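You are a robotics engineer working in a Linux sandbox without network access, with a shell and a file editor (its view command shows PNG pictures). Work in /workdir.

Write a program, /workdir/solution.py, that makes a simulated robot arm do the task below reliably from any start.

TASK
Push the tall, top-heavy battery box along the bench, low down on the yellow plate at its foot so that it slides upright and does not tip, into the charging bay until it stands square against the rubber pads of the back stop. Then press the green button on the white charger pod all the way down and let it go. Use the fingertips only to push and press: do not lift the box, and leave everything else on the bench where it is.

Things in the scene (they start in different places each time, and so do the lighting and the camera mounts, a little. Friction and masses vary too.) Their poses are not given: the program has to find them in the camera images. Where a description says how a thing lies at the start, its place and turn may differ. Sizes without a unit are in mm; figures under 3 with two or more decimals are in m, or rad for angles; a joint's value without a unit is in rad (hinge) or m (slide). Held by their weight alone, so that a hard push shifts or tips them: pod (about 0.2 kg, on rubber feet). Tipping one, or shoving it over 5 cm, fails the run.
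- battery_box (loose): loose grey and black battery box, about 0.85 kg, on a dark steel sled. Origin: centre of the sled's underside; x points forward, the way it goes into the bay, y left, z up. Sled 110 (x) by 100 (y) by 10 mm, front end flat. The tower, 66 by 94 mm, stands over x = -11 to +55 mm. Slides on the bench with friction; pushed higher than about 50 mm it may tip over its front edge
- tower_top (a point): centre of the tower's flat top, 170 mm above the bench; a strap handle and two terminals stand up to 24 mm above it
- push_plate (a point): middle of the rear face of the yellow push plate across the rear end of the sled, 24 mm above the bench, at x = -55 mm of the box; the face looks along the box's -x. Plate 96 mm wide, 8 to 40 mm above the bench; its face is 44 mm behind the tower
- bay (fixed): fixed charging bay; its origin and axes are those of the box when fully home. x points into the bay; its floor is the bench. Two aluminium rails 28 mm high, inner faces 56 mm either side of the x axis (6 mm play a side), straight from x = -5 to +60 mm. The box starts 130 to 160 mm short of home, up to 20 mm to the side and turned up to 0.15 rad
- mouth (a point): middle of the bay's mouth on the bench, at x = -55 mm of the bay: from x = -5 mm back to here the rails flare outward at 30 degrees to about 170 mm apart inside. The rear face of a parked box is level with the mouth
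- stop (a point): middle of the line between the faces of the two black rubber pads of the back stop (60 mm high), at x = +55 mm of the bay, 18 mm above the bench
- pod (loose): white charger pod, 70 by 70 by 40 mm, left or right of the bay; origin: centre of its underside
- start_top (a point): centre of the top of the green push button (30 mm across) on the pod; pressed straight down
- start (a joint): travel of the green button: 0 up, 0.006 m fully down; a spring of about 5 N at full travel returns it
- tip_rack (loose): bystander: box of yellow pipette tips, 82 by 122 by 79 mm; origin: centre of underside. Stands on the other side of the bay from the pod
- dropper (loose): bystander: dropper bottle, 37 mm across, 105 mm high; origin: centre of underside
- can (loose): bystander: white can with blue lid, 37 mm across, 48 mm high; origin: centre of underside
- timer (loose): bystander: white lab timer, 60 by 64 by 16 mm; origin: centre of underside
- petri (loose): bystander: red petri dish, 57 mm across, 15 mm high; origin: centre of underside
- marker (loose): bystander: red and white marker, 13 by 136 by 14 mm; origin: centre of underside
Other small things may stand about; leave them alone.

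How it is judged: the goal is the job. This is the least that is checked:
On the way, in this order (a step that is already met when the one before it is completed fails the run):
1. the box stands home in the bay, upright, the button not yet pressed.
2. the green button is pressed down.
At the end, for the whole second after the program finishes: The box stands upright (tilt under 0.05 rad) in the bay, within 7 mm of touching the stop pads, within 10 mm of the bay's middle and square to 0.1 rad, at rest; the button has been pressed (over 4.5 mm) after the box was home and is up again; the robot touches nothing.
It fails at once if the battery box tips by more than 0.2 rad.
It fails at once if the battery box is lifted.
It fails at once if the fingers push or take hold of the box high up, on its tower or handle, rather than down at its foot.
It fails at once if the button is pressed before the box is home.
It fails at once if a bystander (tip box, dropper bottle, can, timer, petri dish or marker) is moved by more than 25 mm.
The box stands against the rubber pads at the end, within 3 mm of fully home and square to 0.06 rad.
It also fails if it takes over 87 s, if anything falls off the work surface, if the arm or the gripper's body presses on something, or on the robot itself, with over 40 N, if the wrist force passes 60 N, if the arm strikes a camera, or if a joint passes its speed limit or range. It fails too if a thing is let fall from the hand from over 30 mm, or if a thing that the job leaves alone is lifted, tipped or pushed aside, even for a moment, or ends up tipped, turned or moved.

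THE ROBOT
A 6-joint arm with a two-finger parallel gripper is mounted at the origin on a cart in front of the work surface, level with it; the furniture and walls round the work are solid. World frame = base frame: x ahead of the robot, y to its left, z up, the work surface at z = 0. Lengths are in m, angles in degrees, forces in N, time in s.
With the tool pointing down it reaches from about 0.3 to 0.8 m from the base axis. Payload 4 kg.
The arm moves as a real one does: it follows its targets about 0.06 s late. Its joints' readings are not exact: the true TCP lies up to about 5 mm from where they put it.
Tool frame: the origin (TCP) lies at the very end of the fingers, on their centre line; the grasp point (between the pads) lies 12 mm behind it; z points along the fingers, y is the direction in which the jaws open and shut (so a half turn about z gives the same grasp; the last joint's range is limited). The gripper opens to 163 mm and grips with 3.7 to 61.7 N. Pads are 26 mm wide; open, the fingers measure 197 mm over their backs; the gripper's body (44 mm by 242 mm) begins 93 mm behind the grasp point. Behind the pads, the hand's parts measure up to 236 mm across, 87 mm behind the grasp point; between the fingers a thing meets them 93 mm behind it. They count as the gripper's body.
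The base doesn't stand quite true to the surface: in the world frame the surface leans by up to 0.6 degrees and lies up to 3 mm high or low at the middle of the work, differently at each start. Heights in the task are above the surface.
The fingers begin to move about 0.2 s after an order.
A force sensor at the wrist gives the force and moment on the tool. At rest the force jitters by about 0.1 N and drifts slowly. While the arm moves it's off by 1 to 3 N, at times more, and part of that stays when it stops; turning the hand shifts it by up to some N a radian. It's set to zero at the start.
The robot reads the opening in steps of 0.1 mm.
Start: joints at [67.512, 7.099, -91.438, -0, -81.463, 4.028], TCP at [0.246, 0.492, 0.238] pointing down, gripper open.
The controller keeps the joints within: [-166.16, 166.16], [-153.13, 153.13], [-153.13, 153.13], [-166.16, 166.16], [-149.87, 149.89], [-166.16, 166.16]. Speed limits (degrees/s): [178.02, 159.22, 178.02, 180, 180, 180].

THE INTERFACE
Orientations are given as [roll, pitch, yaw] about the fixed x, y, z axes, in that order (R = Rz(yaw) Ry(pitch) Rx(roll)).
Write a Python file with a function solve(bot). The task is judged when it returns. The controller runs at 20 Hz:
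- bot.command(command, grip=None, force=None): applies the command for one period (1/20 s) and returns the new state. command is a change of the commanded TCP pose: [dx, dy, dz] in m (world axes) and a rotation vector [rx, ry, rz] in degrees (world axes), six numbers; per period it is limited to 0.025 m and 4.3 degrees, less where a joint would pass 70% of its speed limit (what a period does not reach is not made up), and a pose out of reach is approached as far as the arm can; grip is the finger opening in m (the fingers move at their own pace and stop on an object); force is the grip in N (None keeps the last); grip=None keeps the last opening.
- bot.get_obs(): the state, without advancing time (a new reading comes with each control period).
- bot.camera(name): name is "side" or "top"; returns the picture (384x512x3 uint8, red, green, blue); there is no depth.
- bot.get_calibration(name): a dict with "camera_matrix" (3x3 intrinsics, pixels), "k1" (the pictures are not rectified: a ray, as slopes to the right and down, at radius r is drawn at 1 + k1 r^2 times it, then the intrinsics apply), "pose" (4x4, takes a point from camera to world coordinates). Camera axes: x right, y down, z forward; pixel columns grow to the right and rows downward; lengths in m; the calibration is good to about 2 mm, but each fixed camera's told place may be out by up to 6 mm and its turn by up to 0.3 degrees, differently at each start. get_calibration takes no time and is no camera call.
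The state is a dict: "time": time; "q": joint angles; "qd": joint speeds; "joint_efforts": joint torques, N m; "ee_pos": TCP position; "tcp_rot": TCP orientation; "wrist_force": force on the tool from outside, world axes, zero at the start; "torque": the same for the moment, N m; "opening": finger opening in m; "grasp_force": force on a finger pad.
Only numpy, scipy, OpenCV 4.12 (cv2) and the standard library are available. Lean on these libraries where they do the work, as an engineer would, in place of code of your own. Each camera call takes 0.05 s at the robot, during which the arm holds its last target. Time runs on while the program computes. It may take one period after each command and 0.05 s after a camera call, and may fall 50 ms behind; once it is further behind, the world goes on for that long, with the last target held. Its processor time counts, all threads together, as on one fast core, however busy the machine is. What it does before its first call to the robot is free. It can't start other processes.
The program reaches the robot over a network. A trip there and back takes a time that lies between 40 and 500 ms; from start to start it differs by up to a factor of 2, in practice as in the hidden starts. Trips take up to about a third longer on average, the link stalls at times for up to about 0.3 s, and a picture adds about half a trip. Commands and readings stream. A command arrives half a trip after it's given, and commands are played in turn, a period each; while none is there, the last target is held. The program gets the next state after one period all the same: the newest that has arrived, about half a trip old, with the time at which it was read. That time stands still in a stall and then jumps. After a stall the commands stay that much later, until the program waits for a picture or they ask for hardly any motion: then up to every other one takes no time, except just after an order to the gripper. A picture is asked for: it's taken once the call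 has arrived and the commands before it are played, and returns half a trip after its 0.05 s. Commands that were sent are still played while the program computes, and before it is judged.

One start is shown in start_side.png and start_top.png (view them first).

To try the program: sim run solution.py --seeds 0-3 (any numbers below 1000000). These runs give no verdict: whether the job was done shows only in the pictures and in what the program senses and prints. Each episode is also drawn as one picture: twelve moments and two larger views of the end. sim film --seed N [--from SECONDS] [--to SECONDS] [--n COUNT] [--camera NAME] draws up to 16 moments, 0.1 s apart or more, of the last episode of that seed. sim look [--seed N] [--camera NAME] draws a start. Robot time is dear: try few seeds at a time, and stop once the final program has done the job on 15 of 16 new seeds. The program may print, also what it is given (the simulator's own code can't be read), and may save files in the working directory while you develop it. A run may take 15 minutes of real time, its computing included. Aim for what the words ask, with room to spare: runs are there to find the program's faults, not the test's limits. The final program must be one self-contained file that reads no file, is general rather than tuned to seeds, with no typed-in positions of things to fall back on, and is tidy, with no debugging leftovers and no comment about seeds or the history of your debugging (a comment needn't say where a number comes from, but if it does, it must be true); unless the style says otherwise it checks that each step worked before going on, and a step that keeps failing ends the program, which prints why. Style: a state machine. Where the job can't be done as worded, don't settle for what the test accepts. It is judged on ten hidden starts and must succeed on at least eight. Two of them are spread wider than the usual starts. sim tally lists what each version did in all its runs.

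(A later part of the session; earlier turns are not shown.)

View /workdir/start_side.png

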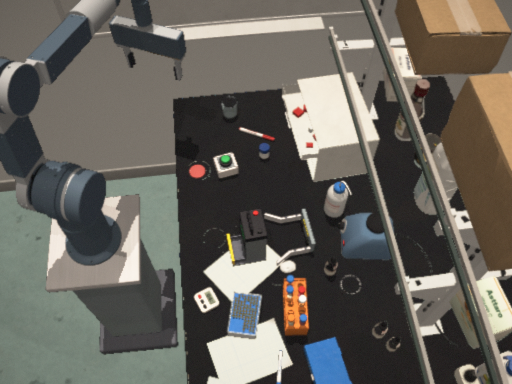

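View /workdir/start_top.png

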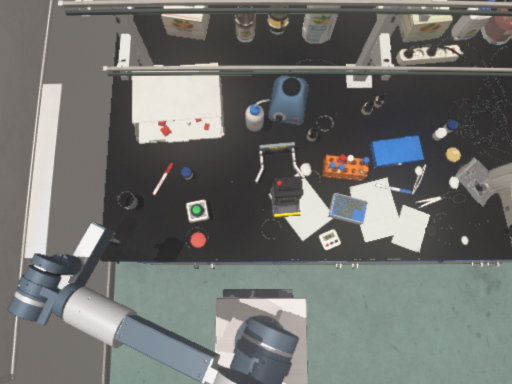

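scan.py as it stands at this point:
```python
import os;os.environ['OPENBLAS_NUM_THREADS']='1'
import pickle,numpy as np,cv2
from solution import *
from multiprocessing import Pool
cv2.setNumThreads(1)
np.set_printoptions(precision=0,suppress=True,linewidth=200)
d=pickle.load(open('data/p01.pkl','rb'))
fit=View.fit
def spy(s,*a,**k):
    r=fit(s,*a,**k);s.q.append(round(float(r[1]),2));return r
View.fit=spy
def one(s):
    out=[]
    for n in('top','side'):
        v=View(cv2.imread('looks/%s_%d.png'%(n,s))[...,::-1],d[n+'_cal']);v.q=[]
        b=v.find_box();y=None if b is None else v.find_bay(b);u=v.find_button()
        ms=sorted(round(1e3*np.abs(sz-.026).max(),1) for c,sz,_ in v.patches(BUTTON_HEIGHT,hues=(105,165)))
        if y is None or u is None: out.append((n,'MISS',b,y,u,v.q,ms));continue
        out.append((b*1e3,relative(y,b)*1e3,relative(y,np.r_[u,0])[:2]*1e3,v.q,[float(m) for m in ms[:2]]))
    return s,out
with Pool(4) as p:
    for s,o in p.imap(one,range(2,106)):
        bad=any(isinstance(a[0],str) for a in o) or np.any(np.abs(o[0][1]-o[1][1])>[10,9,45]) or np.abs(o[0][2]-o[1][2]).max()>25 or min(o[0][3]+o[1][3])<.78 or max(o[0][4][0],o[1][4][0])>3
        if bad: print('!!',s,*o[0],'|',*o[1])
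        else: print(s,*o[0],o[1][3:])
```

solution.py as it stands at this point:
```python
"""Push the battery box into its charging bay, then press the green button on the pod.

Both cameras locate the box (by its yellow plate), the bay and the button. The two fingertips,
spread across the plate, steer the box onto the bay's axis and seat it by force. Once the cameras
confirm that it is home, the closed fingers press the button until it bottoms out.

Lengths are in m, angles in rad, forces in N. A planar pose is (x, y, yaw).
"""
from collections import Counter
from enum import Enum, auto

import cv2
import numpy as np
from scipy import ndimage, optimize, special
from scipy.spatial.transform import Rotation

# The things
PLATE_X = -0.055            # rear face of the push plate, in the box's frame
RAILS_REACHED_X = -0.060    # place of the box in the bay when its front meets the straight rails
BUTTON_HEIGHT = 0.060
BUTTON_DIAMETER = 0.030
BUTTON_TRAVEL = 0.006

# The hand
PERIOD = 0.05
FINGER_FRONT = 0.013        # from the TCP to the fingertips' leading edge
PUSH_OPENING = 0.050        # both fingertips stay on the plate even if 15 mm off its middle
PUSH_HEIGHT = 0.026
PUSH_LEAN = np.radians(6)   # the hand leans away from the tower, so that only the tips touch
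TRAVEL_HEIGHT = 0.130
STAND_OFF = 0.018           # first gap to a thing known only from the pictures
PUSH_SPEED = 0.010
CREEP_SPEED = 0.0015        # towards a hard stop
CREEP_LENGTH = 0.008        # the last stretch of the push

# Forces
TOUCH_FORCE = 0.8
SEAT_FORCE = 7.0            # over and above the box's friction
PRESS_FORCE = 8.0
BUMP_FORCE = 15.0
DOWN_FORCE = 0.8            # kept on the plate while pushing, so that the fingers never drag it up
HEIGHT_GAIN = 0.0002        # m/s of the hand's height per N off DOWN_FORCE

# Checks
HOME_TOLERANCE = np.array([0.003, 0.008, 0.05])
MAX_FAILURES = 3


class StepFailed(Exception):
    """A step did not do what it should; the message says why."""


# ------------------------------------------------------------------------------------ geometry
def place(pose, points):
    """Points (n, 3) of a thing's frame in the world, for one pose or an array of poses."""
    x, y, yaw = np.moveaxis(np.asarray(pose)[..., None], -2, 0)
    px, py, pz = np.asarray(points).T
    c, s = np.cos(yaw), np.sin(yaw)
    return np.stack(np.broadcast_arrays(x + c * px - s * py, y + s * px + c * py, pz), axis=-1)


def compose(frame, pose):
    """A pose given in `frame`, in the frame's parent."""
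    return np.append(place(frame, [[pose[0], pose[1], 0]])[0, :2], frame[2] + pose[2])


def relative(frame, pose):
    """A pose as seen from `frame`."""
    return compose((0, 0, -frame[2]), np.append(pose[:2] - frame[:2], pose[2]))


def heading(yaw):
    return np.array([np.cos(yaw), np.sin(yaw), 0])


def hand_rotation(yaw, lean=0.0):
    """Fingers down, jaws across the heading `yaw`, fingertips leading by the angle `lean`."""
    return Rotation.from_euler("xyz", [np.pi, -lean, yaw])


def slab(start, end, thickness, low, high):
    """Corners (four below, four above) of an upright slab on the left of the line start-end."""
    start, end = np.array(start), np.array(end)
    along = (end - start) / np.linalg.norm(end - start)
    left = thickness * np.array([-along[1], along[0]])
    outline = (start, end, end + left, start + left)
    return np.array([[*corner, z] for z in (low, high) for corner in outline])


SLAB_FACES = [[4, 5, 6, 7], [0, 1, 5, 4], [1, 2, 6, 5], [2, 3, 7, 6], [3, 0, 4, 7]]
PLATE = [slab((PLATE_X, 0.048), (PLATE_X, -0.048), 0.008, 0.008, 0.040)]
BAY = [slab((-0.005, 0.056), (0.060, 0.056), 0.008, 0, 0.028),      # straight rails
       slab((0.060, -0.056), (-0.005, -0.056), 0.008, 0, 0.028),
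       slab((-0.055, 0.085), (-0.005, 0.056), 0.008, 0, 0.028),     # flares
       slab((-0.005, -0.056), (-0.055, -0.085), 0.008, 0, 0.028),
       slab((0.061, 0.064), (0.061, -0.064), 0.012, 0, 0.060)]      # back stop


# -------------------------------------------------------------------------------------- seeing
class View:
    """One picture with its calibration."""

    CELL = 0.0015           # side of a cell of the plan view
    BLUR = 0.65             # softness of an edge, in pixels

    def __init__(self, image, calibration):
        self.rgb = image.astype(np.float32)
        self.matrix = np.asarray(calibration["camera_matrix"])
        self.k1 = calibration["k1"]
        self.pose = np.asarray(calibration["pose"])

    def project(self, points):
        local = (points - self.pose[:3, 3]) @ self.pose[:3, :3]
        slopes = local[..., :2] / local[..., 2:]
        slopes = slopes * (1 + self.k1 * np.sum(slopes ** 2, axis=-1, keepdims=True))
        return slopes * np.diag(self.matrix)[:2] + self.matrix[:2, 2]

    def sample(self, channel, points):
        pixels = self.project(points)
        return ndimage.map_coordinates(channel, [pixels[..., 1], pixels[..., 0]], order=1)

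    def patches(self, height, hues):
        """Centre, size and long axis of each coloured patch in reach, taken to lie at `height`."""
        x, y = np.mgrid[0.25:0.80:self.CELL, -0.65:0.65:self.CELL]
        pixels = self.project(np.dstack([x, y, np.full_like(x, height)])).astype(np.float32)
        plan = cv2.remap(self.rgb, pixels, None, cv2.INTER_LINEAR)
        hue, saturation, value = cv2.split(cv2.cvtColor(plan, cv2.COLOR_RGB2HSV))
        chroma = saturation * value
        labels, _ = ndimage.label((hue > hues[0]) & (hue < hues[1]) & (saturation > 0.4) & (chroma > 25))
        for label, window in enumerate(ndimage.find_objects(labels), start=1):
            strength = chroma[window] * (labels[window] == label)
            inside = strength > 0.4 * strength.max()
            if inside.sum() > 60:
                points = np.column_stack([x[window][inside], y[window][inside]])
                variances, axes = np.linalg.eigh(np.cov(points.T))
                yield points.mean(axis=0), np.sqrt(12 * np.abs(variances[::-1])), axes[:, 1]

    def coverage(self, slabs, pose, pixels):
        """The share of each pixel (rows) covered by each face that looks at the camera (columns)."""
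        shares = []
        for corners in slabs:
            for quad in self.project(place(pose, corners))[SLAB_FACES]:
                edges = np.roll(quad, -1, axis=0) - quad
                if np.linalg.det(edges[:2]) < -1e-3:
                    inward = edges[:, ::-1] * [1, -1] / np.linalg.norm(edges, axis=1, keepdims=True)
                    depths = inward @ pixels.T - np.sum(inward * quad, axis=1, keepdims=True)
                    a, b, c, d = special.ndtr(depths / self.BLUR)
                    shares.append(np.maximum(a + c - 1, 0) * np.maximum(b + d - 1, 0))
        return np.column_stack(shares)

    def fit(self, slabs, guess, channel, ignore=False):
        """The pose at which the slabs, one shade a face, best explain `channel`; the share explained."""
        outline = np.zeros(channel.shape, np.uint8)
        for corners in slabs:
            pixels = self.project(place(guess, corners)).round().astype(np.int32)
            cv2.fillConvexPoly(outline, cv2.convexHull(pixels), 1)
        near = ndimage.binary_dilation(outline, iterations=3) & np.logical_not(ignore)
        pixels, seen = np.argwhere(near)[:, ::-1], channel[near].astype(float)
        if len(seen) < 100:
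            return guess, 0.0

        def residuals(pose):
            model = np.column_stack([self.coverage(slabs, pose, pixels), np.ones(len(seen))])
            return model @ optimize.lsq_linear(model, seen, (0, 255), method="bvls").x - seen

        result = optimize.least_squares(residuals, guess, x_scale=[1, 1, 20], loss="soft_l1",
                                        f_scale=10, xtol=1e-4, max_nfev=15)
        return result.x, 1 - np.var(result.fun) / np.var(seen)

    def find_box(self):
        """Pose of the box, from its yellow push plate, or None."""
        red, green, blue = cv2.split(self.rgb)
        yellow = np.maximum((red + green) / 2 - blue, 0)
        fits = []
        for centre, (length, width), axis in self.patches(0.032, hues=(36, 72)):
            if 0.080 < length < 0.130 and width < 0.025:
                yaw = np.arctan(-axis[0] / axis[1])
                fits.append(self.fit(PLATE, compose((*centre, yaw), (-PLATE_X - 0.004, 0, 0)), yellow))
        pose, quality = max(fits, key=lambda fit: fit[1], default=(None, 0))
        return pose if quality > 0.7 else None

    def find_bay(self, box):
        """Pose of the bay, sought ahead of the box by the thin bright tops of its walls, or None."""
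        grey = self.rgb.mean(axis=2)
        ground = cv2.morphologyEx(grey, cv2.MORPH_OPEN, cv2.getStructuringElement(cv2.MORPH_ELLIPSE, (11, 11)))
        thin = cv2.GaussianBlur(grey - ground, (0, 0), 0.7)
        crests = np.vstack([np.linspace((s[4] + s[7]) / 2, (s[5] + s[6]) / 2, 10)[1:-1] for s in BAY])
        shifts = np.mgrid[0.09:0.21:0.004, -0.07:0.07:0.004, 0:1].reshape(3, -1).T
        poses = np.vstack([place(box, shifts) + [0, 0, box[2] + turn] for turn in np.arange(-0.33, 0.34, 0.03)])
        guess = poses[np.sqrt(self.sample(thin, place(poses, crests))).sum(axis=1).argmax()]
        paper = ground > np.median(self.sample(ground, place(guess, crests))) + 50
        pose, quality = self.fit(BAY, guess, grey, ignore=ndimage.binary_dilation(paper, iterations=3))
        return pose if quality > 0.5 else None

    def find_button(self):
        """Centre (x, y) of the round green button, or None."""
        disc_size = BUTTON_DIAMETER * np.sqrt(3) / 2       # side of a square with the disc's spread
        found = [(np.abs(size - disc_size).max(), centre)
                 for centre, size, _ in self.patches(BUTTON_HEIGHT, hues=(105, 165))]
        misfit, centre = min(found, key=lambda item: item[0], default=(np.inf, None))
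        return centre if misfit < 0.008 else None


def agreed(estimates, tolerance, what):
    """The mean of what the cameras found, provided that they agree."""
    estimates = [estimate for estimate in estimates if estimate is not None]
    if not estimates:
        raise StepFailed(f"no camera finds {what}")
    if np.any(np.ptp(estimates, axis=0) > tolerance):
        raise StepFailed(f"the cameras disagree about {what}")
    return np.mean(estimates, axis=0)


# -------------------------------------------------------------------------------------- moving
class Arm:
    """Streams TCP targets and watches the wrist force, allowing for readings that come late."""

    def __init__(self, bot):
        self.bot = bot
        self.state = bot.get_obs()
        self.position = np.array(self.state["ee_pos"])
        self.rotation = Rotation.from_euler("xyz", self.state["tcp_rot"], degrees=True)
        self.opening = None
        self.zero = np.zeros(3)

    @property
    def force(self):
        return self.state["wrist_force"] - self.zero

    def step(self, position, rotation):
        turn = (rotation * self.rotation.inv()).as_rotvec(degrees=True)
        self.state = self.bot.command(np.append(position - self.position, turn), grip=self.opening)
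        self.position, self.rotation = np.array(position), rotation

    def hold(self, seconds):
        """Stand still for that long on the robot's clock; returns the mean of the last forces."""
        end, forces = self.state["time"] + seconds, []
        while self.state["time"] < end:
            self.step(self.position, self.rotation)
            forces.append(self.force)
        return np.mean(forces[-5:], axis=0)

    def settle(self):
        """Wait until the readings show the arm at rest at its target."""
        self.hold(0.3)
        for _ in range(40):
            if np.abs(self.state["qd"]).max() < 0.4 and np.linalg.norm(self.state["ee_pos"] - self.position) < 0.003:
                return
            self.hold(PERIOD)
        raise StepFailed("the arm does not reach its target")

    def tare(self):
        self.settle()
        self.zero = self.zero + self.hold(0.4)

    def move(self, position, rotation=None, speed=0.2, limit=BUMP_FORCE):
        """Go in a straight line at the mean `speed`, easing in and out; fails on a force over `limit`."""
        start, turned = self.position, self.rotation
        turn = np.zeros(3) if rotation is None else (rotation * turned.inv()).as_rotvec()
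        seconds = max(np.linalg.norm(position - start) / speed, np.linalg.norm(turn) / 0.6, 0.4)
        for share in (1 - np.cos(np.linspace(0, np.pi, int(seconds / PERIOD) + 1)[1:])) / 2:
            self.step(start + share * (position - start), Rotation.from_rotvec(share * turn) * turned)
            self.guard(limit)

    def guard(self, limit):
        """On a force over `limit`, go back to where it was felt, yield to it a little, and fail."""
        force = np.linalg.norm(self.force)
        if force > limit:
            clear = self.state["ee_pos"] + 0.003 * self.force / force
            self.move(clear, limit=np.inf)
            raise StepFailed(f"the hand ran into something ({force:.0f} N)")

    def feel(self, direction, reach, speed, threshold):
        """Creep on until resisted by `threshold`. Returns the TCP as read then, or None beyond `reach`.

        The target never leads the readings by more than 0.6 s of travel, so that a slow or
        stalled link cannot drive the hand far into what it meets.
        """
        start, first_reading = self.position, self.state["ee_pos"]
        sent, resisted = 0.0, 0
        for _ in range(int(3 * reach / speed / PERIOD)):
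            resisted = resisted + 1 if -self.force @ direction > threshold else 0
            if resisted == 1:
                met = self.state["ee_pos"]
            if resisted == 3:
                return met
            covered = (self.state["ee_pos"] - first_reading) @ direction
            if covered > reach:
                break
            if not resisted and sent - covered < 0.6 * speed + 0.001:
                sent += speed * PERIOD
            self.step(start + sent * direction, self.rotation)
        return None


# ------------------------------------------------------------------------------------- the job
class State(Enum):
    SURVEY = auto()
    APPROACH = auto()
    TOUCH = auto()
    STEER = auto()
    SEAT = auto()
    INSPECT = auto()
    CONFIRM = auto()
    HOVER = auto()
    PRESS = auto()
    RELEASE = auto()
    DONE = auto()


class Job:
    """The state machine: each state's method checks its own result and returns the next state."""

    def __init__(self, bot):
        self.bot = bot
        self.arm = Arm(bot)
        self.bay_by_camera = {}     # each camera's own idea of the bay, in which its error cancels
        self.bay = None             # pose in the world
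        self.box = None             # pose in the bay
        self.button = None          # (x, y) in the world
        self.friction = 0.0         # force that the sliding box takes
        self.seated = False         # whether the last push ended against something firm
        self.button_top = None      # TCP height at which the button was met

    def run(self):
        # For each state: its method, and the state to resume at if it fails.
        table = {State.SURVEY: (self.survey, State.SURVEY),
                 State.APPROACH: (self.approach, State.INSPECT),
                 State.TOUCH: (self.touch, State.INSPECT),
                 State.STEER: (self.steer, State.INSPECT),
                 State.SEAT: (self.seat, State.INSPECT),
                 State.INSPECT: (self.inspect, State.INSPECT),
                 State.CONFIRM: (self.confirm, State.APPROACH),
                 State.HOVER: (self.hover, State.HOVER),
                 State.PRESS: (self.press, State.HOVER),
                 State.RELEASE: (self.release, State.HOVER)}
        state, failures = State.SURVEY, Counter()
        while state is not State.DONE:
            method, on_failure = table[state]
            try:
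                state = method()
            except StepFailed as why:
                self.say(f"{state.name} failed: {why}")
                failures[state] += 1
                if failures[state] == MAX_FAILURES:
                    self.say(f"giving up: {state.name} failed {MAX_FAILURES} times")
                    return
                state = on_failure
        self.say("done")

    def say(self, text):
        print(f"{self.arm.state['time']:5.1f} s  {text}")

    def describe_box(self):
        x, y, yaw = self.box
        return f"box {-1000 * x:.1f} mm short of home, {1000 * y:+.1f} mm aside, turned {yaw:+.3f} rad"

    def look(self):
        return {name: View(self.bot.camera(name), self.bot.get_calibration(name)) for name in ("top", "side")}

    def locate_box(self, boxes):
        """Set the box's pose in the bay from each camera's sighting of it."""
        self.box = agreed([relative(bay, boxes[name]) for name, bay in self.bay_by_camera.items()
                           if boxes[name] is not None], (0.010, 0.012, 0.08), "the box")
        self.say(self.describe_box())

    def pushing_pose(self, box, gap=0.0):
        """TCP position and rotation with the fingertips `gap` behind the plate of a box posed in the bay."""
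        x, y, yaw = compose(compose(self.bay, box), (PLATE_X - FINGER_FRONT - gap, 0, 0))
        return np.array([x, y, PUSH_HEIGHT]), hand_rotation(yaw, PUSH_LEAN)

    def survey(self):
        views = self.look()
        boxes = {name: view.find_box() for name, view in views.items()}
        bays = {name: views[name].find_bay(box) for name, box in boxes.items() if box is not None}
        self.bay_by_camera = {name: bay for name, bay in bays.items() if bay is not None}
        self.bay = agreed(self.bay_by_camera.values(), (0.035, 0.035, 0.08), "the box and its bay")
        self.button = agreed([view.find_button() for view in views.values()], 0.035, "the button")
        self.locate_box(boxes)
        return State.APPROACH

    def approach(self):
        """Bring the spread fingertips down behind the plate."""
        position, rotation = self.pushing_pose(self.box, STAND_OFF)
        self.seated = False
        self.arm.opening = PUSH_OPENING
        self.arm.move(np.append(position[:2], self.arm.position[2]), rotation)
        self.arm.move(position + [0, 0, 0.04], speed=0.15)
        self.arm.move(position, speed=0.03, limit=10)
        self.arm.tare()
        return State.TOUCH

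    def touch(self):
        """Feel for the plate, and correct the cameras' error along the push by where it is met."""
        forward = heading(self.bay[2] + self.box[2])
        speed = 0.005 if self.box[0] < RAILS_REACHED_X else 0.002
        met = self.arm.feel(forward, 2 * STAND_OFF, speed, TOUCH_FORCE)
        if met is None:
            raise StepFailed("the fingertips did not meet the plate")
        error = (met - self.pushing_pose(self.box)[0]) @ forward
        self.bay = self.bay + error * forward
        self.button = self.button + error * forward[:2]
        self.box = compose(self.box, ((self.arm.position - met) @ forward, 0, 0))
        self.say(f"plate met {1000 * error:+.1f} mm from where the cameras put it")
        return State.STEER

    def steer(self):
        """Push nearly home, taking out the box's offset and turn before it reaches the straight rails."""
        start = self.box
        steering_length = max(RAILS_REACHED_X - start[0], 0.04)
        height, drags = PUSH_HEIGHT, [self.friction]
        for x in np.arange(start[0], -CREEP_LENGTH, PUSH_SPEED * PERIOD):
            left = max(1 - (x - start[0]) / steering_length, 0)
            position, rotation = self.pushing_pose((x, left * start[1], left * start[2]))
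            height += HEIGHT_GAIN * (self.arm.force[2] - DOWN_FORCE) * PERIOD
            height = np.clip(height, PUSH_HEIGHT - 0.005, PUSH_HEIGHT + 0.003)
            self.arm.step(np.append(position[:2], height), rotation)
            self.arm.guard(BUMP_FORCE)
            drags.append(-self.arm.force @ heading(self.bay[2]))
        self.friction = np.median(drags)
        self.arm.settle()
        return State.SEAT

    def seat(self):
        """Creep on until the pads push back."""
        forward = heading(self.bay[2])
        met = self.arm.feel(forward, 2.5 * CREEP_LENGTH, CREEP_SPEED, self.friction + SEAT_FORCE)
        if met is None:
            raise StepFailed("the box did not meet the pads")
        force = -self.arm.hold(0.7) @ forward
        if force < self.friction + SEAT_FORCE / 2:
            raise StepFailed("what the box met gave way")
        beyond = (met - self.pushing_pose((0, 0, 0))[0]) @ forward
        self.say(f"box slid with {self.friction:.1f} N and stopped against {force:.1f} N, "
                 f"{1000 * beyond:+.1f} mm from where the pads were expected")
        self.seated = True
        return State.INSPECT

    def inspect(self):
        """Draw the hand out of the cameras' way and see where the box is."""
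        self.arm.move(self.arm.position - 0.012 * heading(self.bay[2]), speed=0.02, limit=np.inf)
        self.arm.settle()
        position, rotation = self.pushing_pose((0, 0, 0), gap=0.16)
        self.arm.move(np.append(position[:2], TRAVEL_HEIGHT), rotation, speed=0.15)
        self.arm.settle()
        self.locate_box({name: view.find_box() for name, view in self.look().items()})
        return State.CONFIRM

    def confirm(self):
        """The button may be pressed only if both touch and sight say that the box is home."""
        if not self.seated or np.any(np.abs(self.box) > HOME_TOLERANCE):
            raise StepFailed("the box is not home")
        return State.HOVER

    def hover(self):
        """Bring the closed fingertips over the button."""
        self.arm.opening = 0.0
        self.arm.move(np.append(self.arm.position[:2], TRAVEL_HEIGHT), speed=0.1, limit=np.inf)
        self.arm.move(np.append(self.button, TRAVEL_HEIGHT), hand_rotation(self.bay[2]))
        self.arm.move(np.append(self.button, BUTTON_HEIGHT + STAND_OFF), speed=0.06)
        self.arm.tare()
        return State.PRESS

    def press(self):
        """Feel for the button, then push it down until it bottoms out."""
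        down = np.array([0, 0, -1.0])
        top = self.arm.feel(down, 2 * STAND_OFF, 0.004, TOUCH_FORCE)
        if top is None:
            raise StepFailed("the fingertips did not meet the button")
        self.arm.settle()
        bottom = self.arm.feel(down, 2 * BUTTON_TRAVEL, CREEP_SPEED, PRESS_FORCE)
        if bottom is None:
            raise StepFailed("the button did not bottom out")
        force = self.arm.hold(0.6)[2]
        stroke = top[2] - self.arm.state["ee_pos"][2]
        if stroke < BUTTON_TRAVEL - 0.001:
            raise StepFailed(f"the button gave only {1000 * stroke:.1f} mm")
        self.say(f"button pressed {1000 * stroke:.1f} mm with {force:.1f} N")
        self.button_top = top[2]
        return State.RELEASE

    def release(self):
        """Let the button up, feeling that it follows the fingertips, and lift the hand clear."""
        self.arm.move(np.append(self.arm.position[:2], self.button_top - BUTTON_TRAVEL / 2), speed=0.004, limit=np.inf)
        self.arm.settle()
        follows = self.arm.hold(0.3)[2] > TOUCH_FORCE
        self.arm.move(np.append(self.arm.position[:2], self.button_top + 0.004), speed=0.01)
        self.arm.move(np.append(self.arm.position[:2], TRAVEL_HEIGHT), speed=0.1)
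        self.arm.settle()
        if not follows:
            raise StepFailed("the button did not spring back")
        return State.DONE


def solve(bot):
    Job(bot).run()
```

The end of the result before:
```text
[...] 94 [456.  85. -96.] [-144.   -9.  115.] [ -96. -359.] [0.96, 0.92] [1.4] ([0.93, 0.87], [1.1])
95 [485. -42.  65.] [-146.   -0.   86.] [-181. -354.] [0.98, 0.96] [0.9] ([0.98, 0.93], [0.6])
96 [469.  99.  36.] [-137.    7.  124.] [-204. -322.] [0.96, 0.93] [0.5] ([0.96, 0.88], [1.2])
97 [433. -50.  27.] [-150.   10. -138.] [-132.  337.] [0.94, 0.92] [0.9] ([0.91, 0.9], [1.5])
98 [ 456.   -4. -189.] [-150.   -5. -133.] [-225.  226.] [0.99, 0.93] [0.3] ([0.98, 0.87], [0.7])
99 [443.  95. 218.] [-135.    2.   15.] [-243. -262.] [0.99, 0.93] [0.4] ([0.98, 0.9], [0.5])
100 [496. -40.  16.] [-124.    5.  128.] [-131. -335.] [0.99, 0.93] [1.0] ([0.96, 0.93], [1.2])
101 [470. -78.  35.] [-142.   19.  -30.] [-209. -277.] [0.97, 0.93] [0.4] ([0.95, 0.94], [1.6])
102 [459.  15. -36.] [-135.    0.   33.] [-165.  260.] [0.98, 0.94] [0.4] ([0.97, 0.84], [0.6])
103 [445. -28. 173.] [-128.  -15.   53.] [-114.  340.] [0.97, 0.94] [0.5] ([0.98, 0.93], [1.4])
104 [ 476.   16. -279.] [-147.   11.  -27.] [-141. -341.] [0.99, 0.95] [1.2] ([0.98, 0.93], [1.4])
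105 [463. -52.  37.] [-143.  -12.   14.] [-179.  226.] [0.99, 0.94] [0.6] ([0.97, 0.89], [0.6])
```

```bash
cd /workdir; python3 -c "
import cv2,numpy as np
ims=[cv2.resize(cv2.imread('looks/%s_%d.png'%(n,s))[y:y+170,150:400],None,fx=2.4,fy=2.4,interpolation=cv2.INTER_CUBIC) for n,s,y in(('top',71,110),('side',86,110),('top',20,110),('top',25,110),('top',88,110),('top',46,110))]
cv2.imwrite('pics/m.png',np.vstack([np.hstack(ims[i:i+3]) for i in range(0,6,3)]))"
```

View /workdir/pics/m.png

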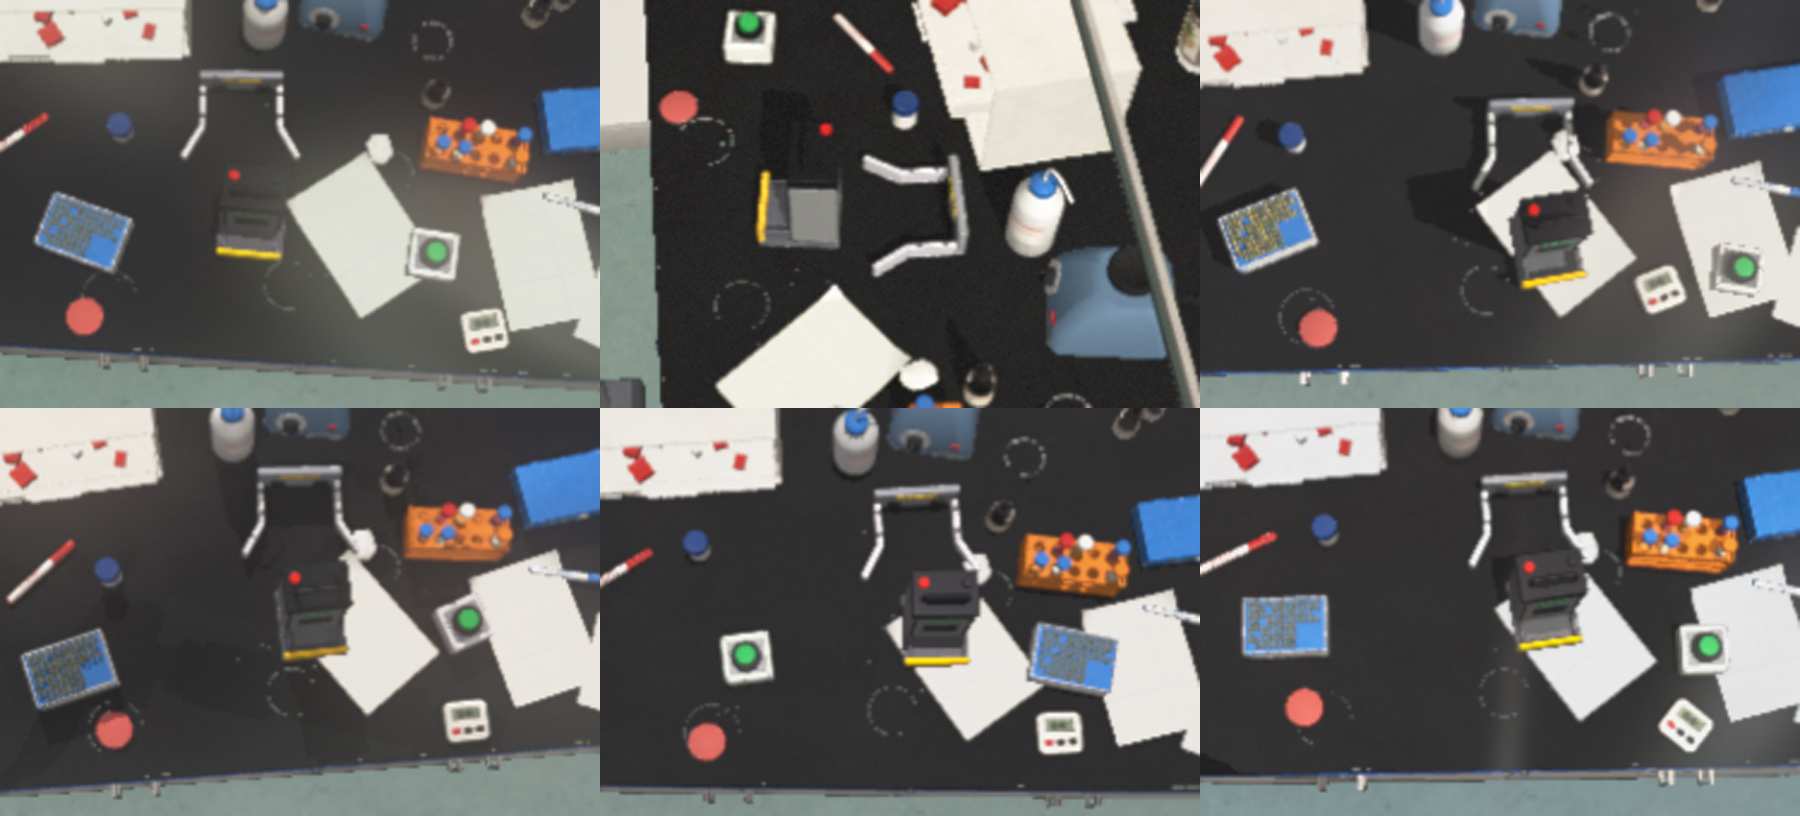

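```bash
cd /workdir; python3 - <<'E'
s=open('solution.py').read()
def rep(a,b):
    global s
    assert s.count(a)==1,a
    s=s.replace(a,b)
rep("(saturation > 0.4)","(saturation > 0.25)")
rep("(11, 11)","(9, 9)")
rep("misfit < 0.008","misfit < 0.012")
rep('''        """Wait until the readings show the arm at rest at its target."""
        self.hold(0.3)
        for _ in range(40):
            if np.abs(self.state["qd"]).max() < 0.4 and np.linalg.norm(self.state["ee_pos"] - self.position) < 0.003:
                return
            self.hold(PERIOD)
        raise StepFailed("the arm does not reach its target")
''','''        """Wait until the readings show the arm at rest, and it and the fingers at their targets."""
        self.hold(0.3)
        for _ in range(40):
            if (np.abs(self.state["qd"]).max() < 0.4
                    and np.linalg.norm(self.state["ee_pos"] - self.position) < 0.004
                    and abs(self.state["opening"] - self.opening) < 0.004):
                return
            self.hold(PERIOD)
        raise StepFailed("the arm or the fingers do not reach their target")
''')
rep("self.opening = None","self.opening = PUSH_OPENING")
open('solution.py','w').write(s)
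E
python3 scan.py | grep '!!'
cat solution.py wrap.txt > dev.py; sim run dev.py --seeds 61;  sim run dev.py --seeds 58; sim run dev.py --seeds 16
cat solution.py wrap.txt > fault.py; cat >> fault.py <<'E'
_steer=Job.steer
def steer(self):
    if not hasattr(self,'once'):
        self.once=1
        w=compose(self.bay,self.box); self.bay=compose(self.bay,(0,.012,0)); self.box=relative(self.bay,w)
    return _steer(self)
Job.steer=steer
E
sim run fault.py --seeds 22; python3 plot.py 5 6 7 8
```

View /workdir/pics/plot.png

```text
!! 14 [442.  -0. 193.] [-137.    1.   65.] [-149.  338.] [0.99, 0.95] [1.2] | [460. -17. 177.] [-140.    4.   73.] [-154.  341.] [0.97, 0.94] [3.3, 21.4]
!! 52 [ 493.   91. -307.] [-137.   18. -147.] [-249.  250.] [0.99, 0.93] [1.4] | [ 504.   53. -359.] [-142.   18. -142.] [-255.  247.] [0.98, 0.93] [4.3]
!! 74 [459.  66.  84.] [-140.    1.   72.] [-153.  311.] [0.99, 0.95] [1.9] | [457.  49. 150.] [-144.    3.   84.] [-160.  309.] [0.97, 0.94] [4.9]
!! 76 [492.  19. 210.] [-156.   -8.  147.] [-188.  248.] [0.98, 0.94] [1.3] | [492.  22. 224.] [-153.   -7.  147.] [-186.  243.] [0.96, 0.94] [3.6]
!! 77 [ 510.  -41. -206.] [-143.   -3. -121.] [-214.  277.] [0.98, 0.93] [1.1] | [ 501.  -92. -200.] [-148.   -5. -119.] [-220.  275.] [0.97, 0.91] [3.2]
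!! 86 [ 480.   83. -207.] [-145.   12. -109.] [-206.  316.] [0.99, 0.94] [1.6] | [ 459.   60. -184.] [-150.   15. -115.] [-210.  317.] [0.98, 0.94] [7.6]
!! 87 [480.  42. -28.] [-142.  -14.    2.] [-173.  249.] [0.97, 0.93] [0.9] | [485.   2.  33.] [-146.  -11.    4.] [-176.  250.] [0.91, 0.94] [3.3]
!! 88 [ 478. -102.   -4.] [-135.  -13.  -48.] [-162.  268.] [0.97, 0.75] [0.6] | [ 507. -142.   31.] [-138.  -11.  -59.] [-164.  271.] [0.98, 0.9] [1.5]
seed 61: ran (54.71 s, 0.86 s of it while the program computed)
  peaks (forces smoothed over 0.04 s; joint_speed as a share of its limit): {'wrist_N': 14.3, 'joint_speed': 0.27}
  printed:
      0.0 s  box 146.0 mm short of home, +18.9 mm aside, turned +0.135 rad
     11.1 s  plate met +1.2 mm from where the cameras put it
     32.6 s  box slid with 2.1 N and stopped against 11.2 N, +0.2 mm from where the pads were expected
     35.2 s  box -0.1 mm short of home, -0.9 mm aside, turned -0.011 rad
     49.8 s  button pressed 6.1 mm with 11.6 N
     53.2 s  done
    saved 5
seed 61 drawn, picture: /workdir/pics/film_9_61.png
1 run
seed 58: ran (52.41 s, 0.65 s of it while the program computed)
  peaks (forces smoothed over 0.04 s; joint_speed as a share of its limit): {'wrist_N': 12.48, 'joint_speed': 0.27}
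  printed:
      0.0 s  box 133.7 mm short of home, -14.5 mm aside, turned -0.111 rad
      9.3 s  plate met -4.9 mm from where the cameras put it
     30.2 s  box slid with 1.4 N and stopped against 9.9 N, +1.4 mm from where the pads were expected
     32.8 s  box -0.7 mm short of home, -1.0 mm aside, turned -0.002 rad
     47.6 s  button pressed 6.1 mm with 11.7 N
     51.0 s  done
    saved 6
seed 58 drawn, picture: /workdir/pics/film_10_58.png
1 run
seed 16: ran (52.4 s, 0.6 s of it while the program computed)
  peaks (forces smoothed over 0.04 s; joint_speed as a share of its limit): {'wrist_N': 14.91, 'joint_speed': 0.28}
  printed:
      0.0 s  box 141.9 mm short of home, -17.6 mm aside, turned +0.110 rad
     10.9 s  plate met -1.2 mm from where the cameras put it
     31.0 s  box slid with 2.9 N and stopped against 12.2 N, -1.1 mm from where the pads were expected
     33.7 s  box 0.0 mm short of home, -1.1 mm aside, turned +0.000 rad
     47.0 s  button pressed 6.2 mm with 12.7 N
     50.9 s  done
    saved 7
seed 16 drawn, picture: /workdir/pics/film_11_16.png
1 run
seed 22: ran (71.29 s, 0.76 s of it while the program computed)
  peaks (forces smoothed over 0.04 s; joint_speed as a share of its limit): {'wrist_N': 14.0, 'joint_speed': 0.34}
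  printed:
      0.0 s  box 146.0 mm short of home, +19.4 mm aside, turned +0.104 rad
     10.8 s  plate met +1.3 mm from where the cameras put it
     30.1 s  box slid with 1.8 N and stopped against 9.3 N, -3.3 mm from where the pads were expected
     32.8 s  box 2.2 mm short of home, +5.2 mm aside, turned -0.056 rad
     32.8 s  CONFIRM failed: the box is not home
     46.4 s  plate met +0.6 mm from where the cameras put it
     48.4 s  box slid with 1.8 N and stopped against 10.9 N, -1.5 mm from where the pads were expected
     51.2 s  box 2.2 mm short of home, +5.0 mm aside, turned -0.054 rad
     51.2 s  CONFIRM failed: the box is not home
     64.5 s  plate met -0.0 mm from where the cameras put it
     66.2 s  box slid with 1.8 N and stopped against 10.5 N, -1.5 mm from where the pads were expected
     69.0 s  box 2.2 mm short of home, +4.5 mm aside, turned -0.052 rad
     69.0 s  CONFIRM failed: the box is not home
     69.0 s  giving up: CONFIRM failed 3 times
    saved 8
seed 22 drawn, picture: /workdir/pics/film_12_22.png
1 run
5 q range [   9.  -22. -131.   -1.  -81.   -0.] [ 68.  19. -92.   0. -49.  35.]
6 q range [ -24.  -20. -131.   -5.  -81.  -17.] [ 68.  16. -91.   0. -49.  42.]
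7 q range [  -5.  -28. -133.   -1.  -81.   -9.] [ 68.  16. -92.   1. -49.  40.]
8 q range [  11.  -22. -131.   -2.  -81.    4.] [ 68.  18. -92.   0. -49.  14.]
```

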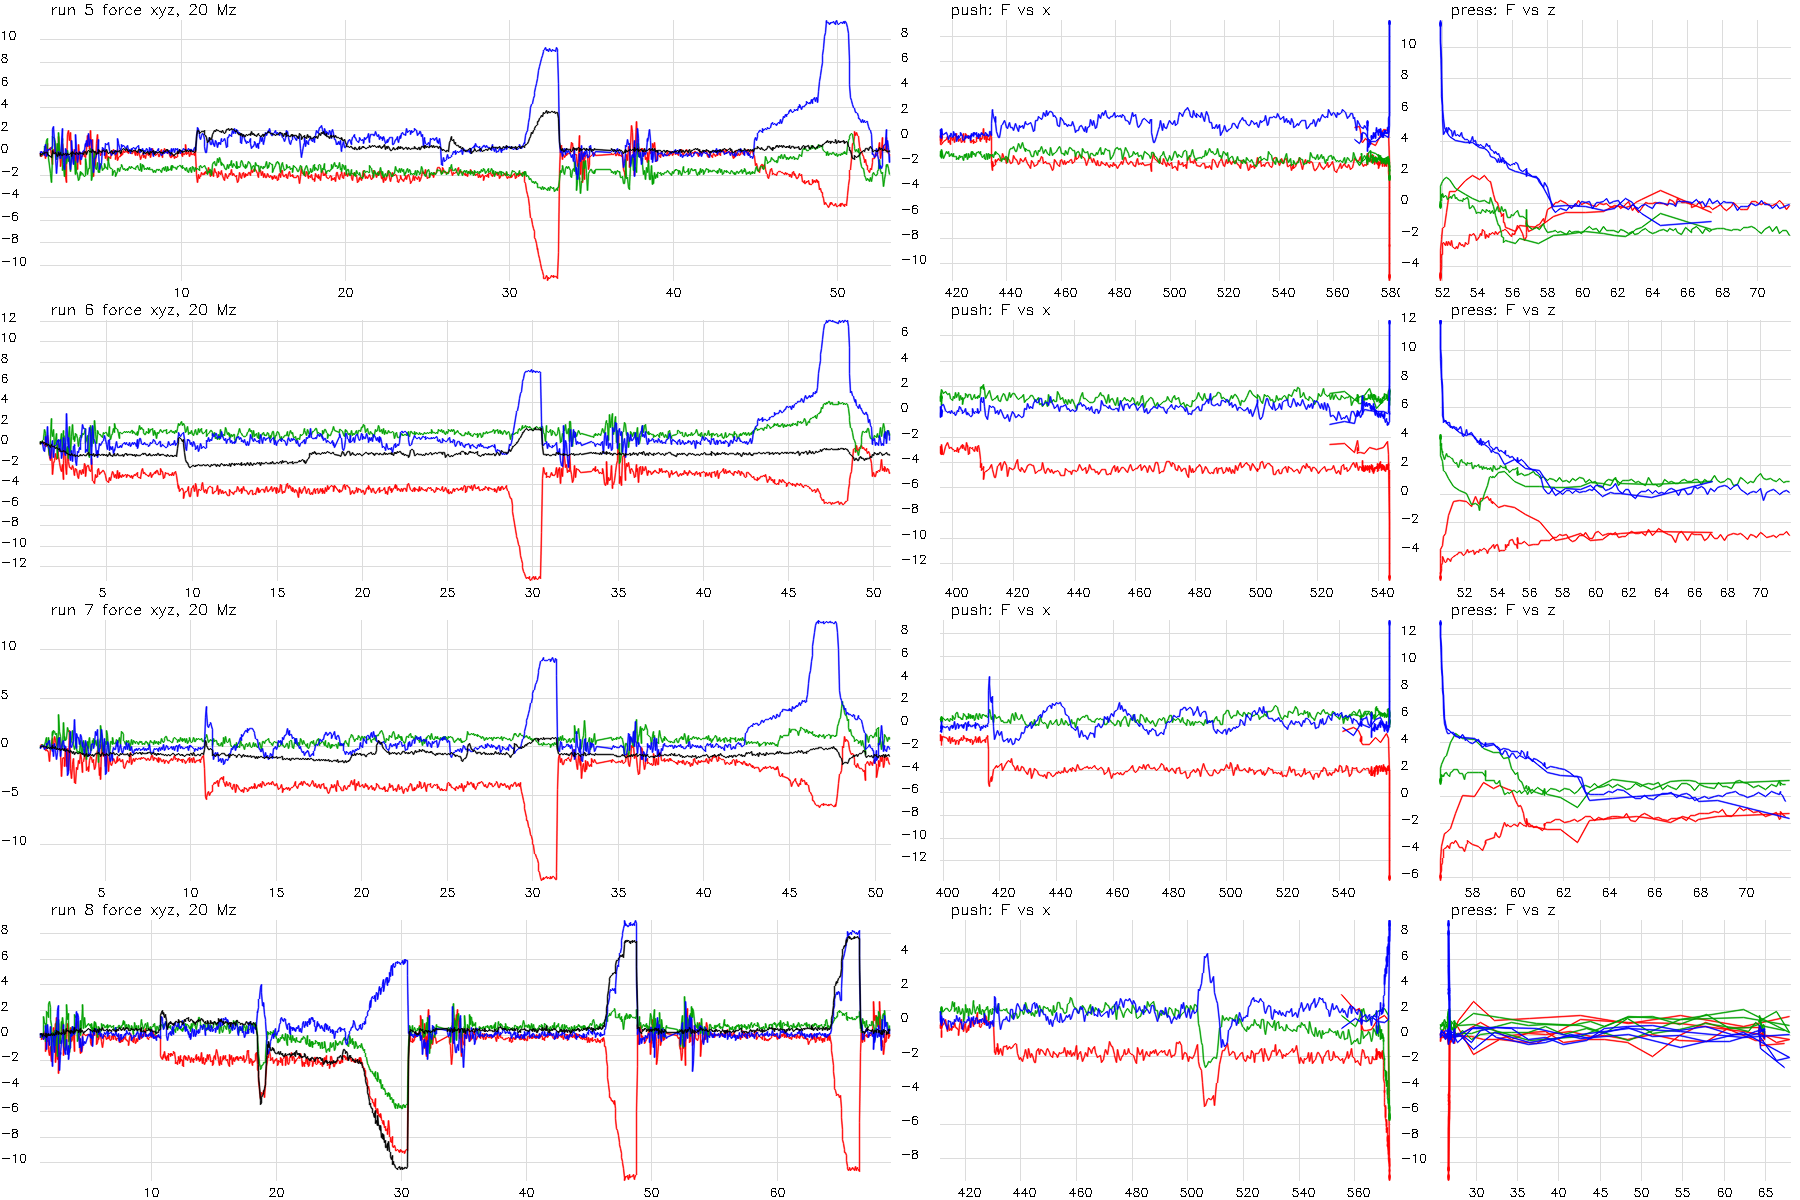

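```bash
cd /workdir; python3 - <<'E'
s=open('solution.py').read()
def rep(a,b):
    global s
    assert s.count(a)==1,a
    s=s.replace(a,b)
rep("""SEAT_FORCE = 7.0            # over and above the box's friction
""","""STOP_FORCE = 7.0            # over the box's friction: it has met something firm
SEAT_FORCE = 14.0
""")
rep("""HEIGHT_GAIN = 0.0002        # m/s of the hand's height per N off DOWN_FORCE
""","""YIELD_GAIN = 0.00015        # m/s per N of force error; low, as the readings come late
""")
rep("HEIGHT_GAIN *","YIELD_GAIN *")
rep("""            self.step(start + sent * direction, self.rotation)
        return None
""",'''            self.step(start + sent * direction, self.rotation)
        return None

    def bear(self, direction, force, seconds):
        """Push level with `force`, yielding sideways, until that force stands steady. False if it never does."""
        steady = 0
        for _ in range(int(seconds / PERIOD)):
            error = (self.force + force * direction) * [1, 1, 0]
            steady = steady + 1 if np.linalg.norm(error) < 1.5 else 0
            if steady * PERIOD >= 0.5:
                return True
            velocity = np.clip(YIELD_GAIN * error, -CREEP_SPEED, CREEP_SPEED)
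            self.step(self.position + velocity * PERIOD, self.rotation)
        return False
''')
a=s.index("    def seat(self)");b=s.index("    def inspect(self)")
s=s[:a]+'''    def seat(self):
        """Creep on until the pads push back, then bear on the box so that they square it."""
        forward = heading(self.bay[2])
        if self.arm.feel(forward, 2.5 * CREEP_LENGTH, CREEP_SPEED, self.friction + STOP_FORCE) is None:
            raise StepFailed("the box did not meet the pads")
        self.arm.hold(0.4)
        if not self.arm.bear(forward, SEAT_FORCE, seconds=12):
            raise StepFailed("the box did not come to rest against the pads")
        beyond = (self.arm.state["ee_pos"] - self.pushing_pose((0, 0, 0))[0]) @ forward
        self.say(f"box slid with {self.friction:.1f} N and stands against {-self.arm.force @ forward:.1f} N, "
                 f"{1000 * beyond:+.1f} mm from where the pads were expected")
        self.seated = True
        return State.INSPECT

'''+s[b:]
rep('''        position, rotation = self.pushing_pose(self.box, STAND_OFF)
        self.seated = False
        self.arm.opening = PUSH_OPENING
''','''        x, y, yaw = self.box
        if x > RAILS_REACHED_X:
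            # Between the rails, push square to the bay: the fingertip on the lagging side meets first.
            self.box = np.array([x, y + PLATE_X * yaw, 0])
        position, rotation = self.pushing_pose(self.box, self.plate_gap)
        self.seated = False
''')
rep("""        self.friction = 0.0 ""","""        self.plate_gap = STAND_OFF  # how far behind the plate the fingertips come down
        self.friction = 0.0 """)
rep("""        self.say(f"plate met""","""        self.plate_gap = STAND_OFF / 2
        self.say(f"plate met""")
rep('''box {-1000 * x:.1f} mm short of home, {1000 * y:+.1f} mm aside''','''box at {1000 * x:+.1f} mm from home, {1000 * y:+.1f} mm aside''')
open('solution.py','w').write(s)
E
cat solution.py wrap.txt > dev.py
cat solution.py wrap.txt > fault.py; cat >> fault.py <<'E'
_steer=Job.steer
def steer(self):
    if not hasattr(self,'once'):
        self.once=1
        w=compose(self.bay,self.box); self.bay=compose(self.bay,(0,.012,0)); self.box=relative(self.bay,w)
    return _steer(self)
Job.steer=steer
E
cat solution.py wrap.txt > fault2.py; cat >> fault2.py <<'E'
_steer=Job.steer
def steer(self):
    if not hasattr(self,'once'):
        self.once=1
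        w=compose(self.bay,self.box); self.bay=compose(self.bay,(0,-.012,0)); self.box=relative(self.bay,w)
    return _steer(self)
Job.steer=steer
_bear=Arm.bear
def bear(self,*a,**k):
    if not hasattr(self,'once'):
        self.once=1; return False
    return _bear(self,*a,**k)
Arm.bear=bear
E
sim run fault.py --seeds 22; sim run fault2.py --seeds 71; sim run dev.py --seeds 40; python3 plot.py 9 10 11
```

View /workdir/pics/plot.png

```text
seed 22: ran (59.26 s, 0.52 s of it while the program computed)
  peaks (forces smoothed over 0.04 s; joint_speed as a share of its limit): {'wrist_N': 16.86, 'joint_speed': 0.27}
  printed:
      0.0 s  box at -146.0 mm from home, +19.4 mm aside, turned +0.104 rad
     10.8 s  plate met +1.3 mm from where the cameras put it
     36.9 s  box slid with 1.8 N and stands against 13.9 N, +0.5 mm from where the pads were expected
     39.6 s  box at +0.0 mm from home, +5.3 mm aside, turned -0.007 rad
     54.2 s  button pressed 6.1 mm with 11.5 N
     57.7 s  done
    saved 9
seed 22 drawn, picture: /workdir/pics/film_13_22.png
1 run
seed 71: ran (78.64 s, 0.84 s of it while the program computed)
  peaks (forces smoothed over 0.04 s; joint_speed as a share of its limit): {'wrist_N': 18.74, 'joint_speed': 0.37}
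  printed:
      0.0 s  box at -153.1 mm from home, -17.8 mm aside, turned -0.088 rad
     11.1 s  plate met +2.0 mm from where the cameras put it
     20.0 s  STEER failed: the hand ran into something (15 N)
     22.2 s  box at -69.6 mm from home, -11.1 mm aside, turned -0.007 rad
     22.2 s  CONFIRM failed: the box is not home
     27.9 s  plate met -0.2 mm from where the cameras put it
     42.1 s  SEAT failed: the box did not come to rest against the pads
     44.9 s  box at +0.6 mm from home, -0.8 mm aside, turned -0.012 rad
     44.9 s  CONFIRM failed: the box is not home
     54.0 s  plate met +0.4 mm from where the cameras put it
     57.0 s  box slid with 2.6 N and stands against 13.2 N, +1.0 mm from where the pads were expected
     59.7 s  box at +0.6 mm from home, -0.9 mm aside, turned -0.012 rad
     73.8 s  button pressed 6.2 mm with 12.8 N
     77.1 s  done
    saved 10
seed 71 drawn, picture: /workdir/pics/film_14_71.png
1 run
seed 40: ran (54.21 s, 0.57 s of it while the program computed)
  peaks (forces smoothed over 0.04 s; joint_speed as a share of its limit): {'wrist_N': 16.45, 'joint_speed': 0.28}
  printed:
      0.0 s  box at -139.4 mm from home, +18.8 mm aside, turned -0.057 rad
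     10.7 s  plate met -1.0 mm from where the cameras put it
     33.0 s  box slid with 2.2 N and stands against 13.2 N, +0.7 mm from where the pads were expected
     35.9 s  box at -0.0 mm from home, -1.6 mm aside, turned -0.005 rad
     49.1 s  button pressed 6.1 mm with 11.6 N
     52.7 s  done
    saved 11
seed 40 drawn, picture: /workdir/pics/film_15_40.png
1 run
9 q range [  11.  -22. -131.   -2.  -81.    4.] [ 68.  23. -91.   0. -49.  42.]
10 q range [ -25.  -26. -134.   -2.  -81.  -28.] [ 68.  17. -92.   1. -49.  15.]
11 q range [ -40.  -26. -133.   -3.  -81.  -30.] [ 68.  21. -91.   1. -49.  21.]
```

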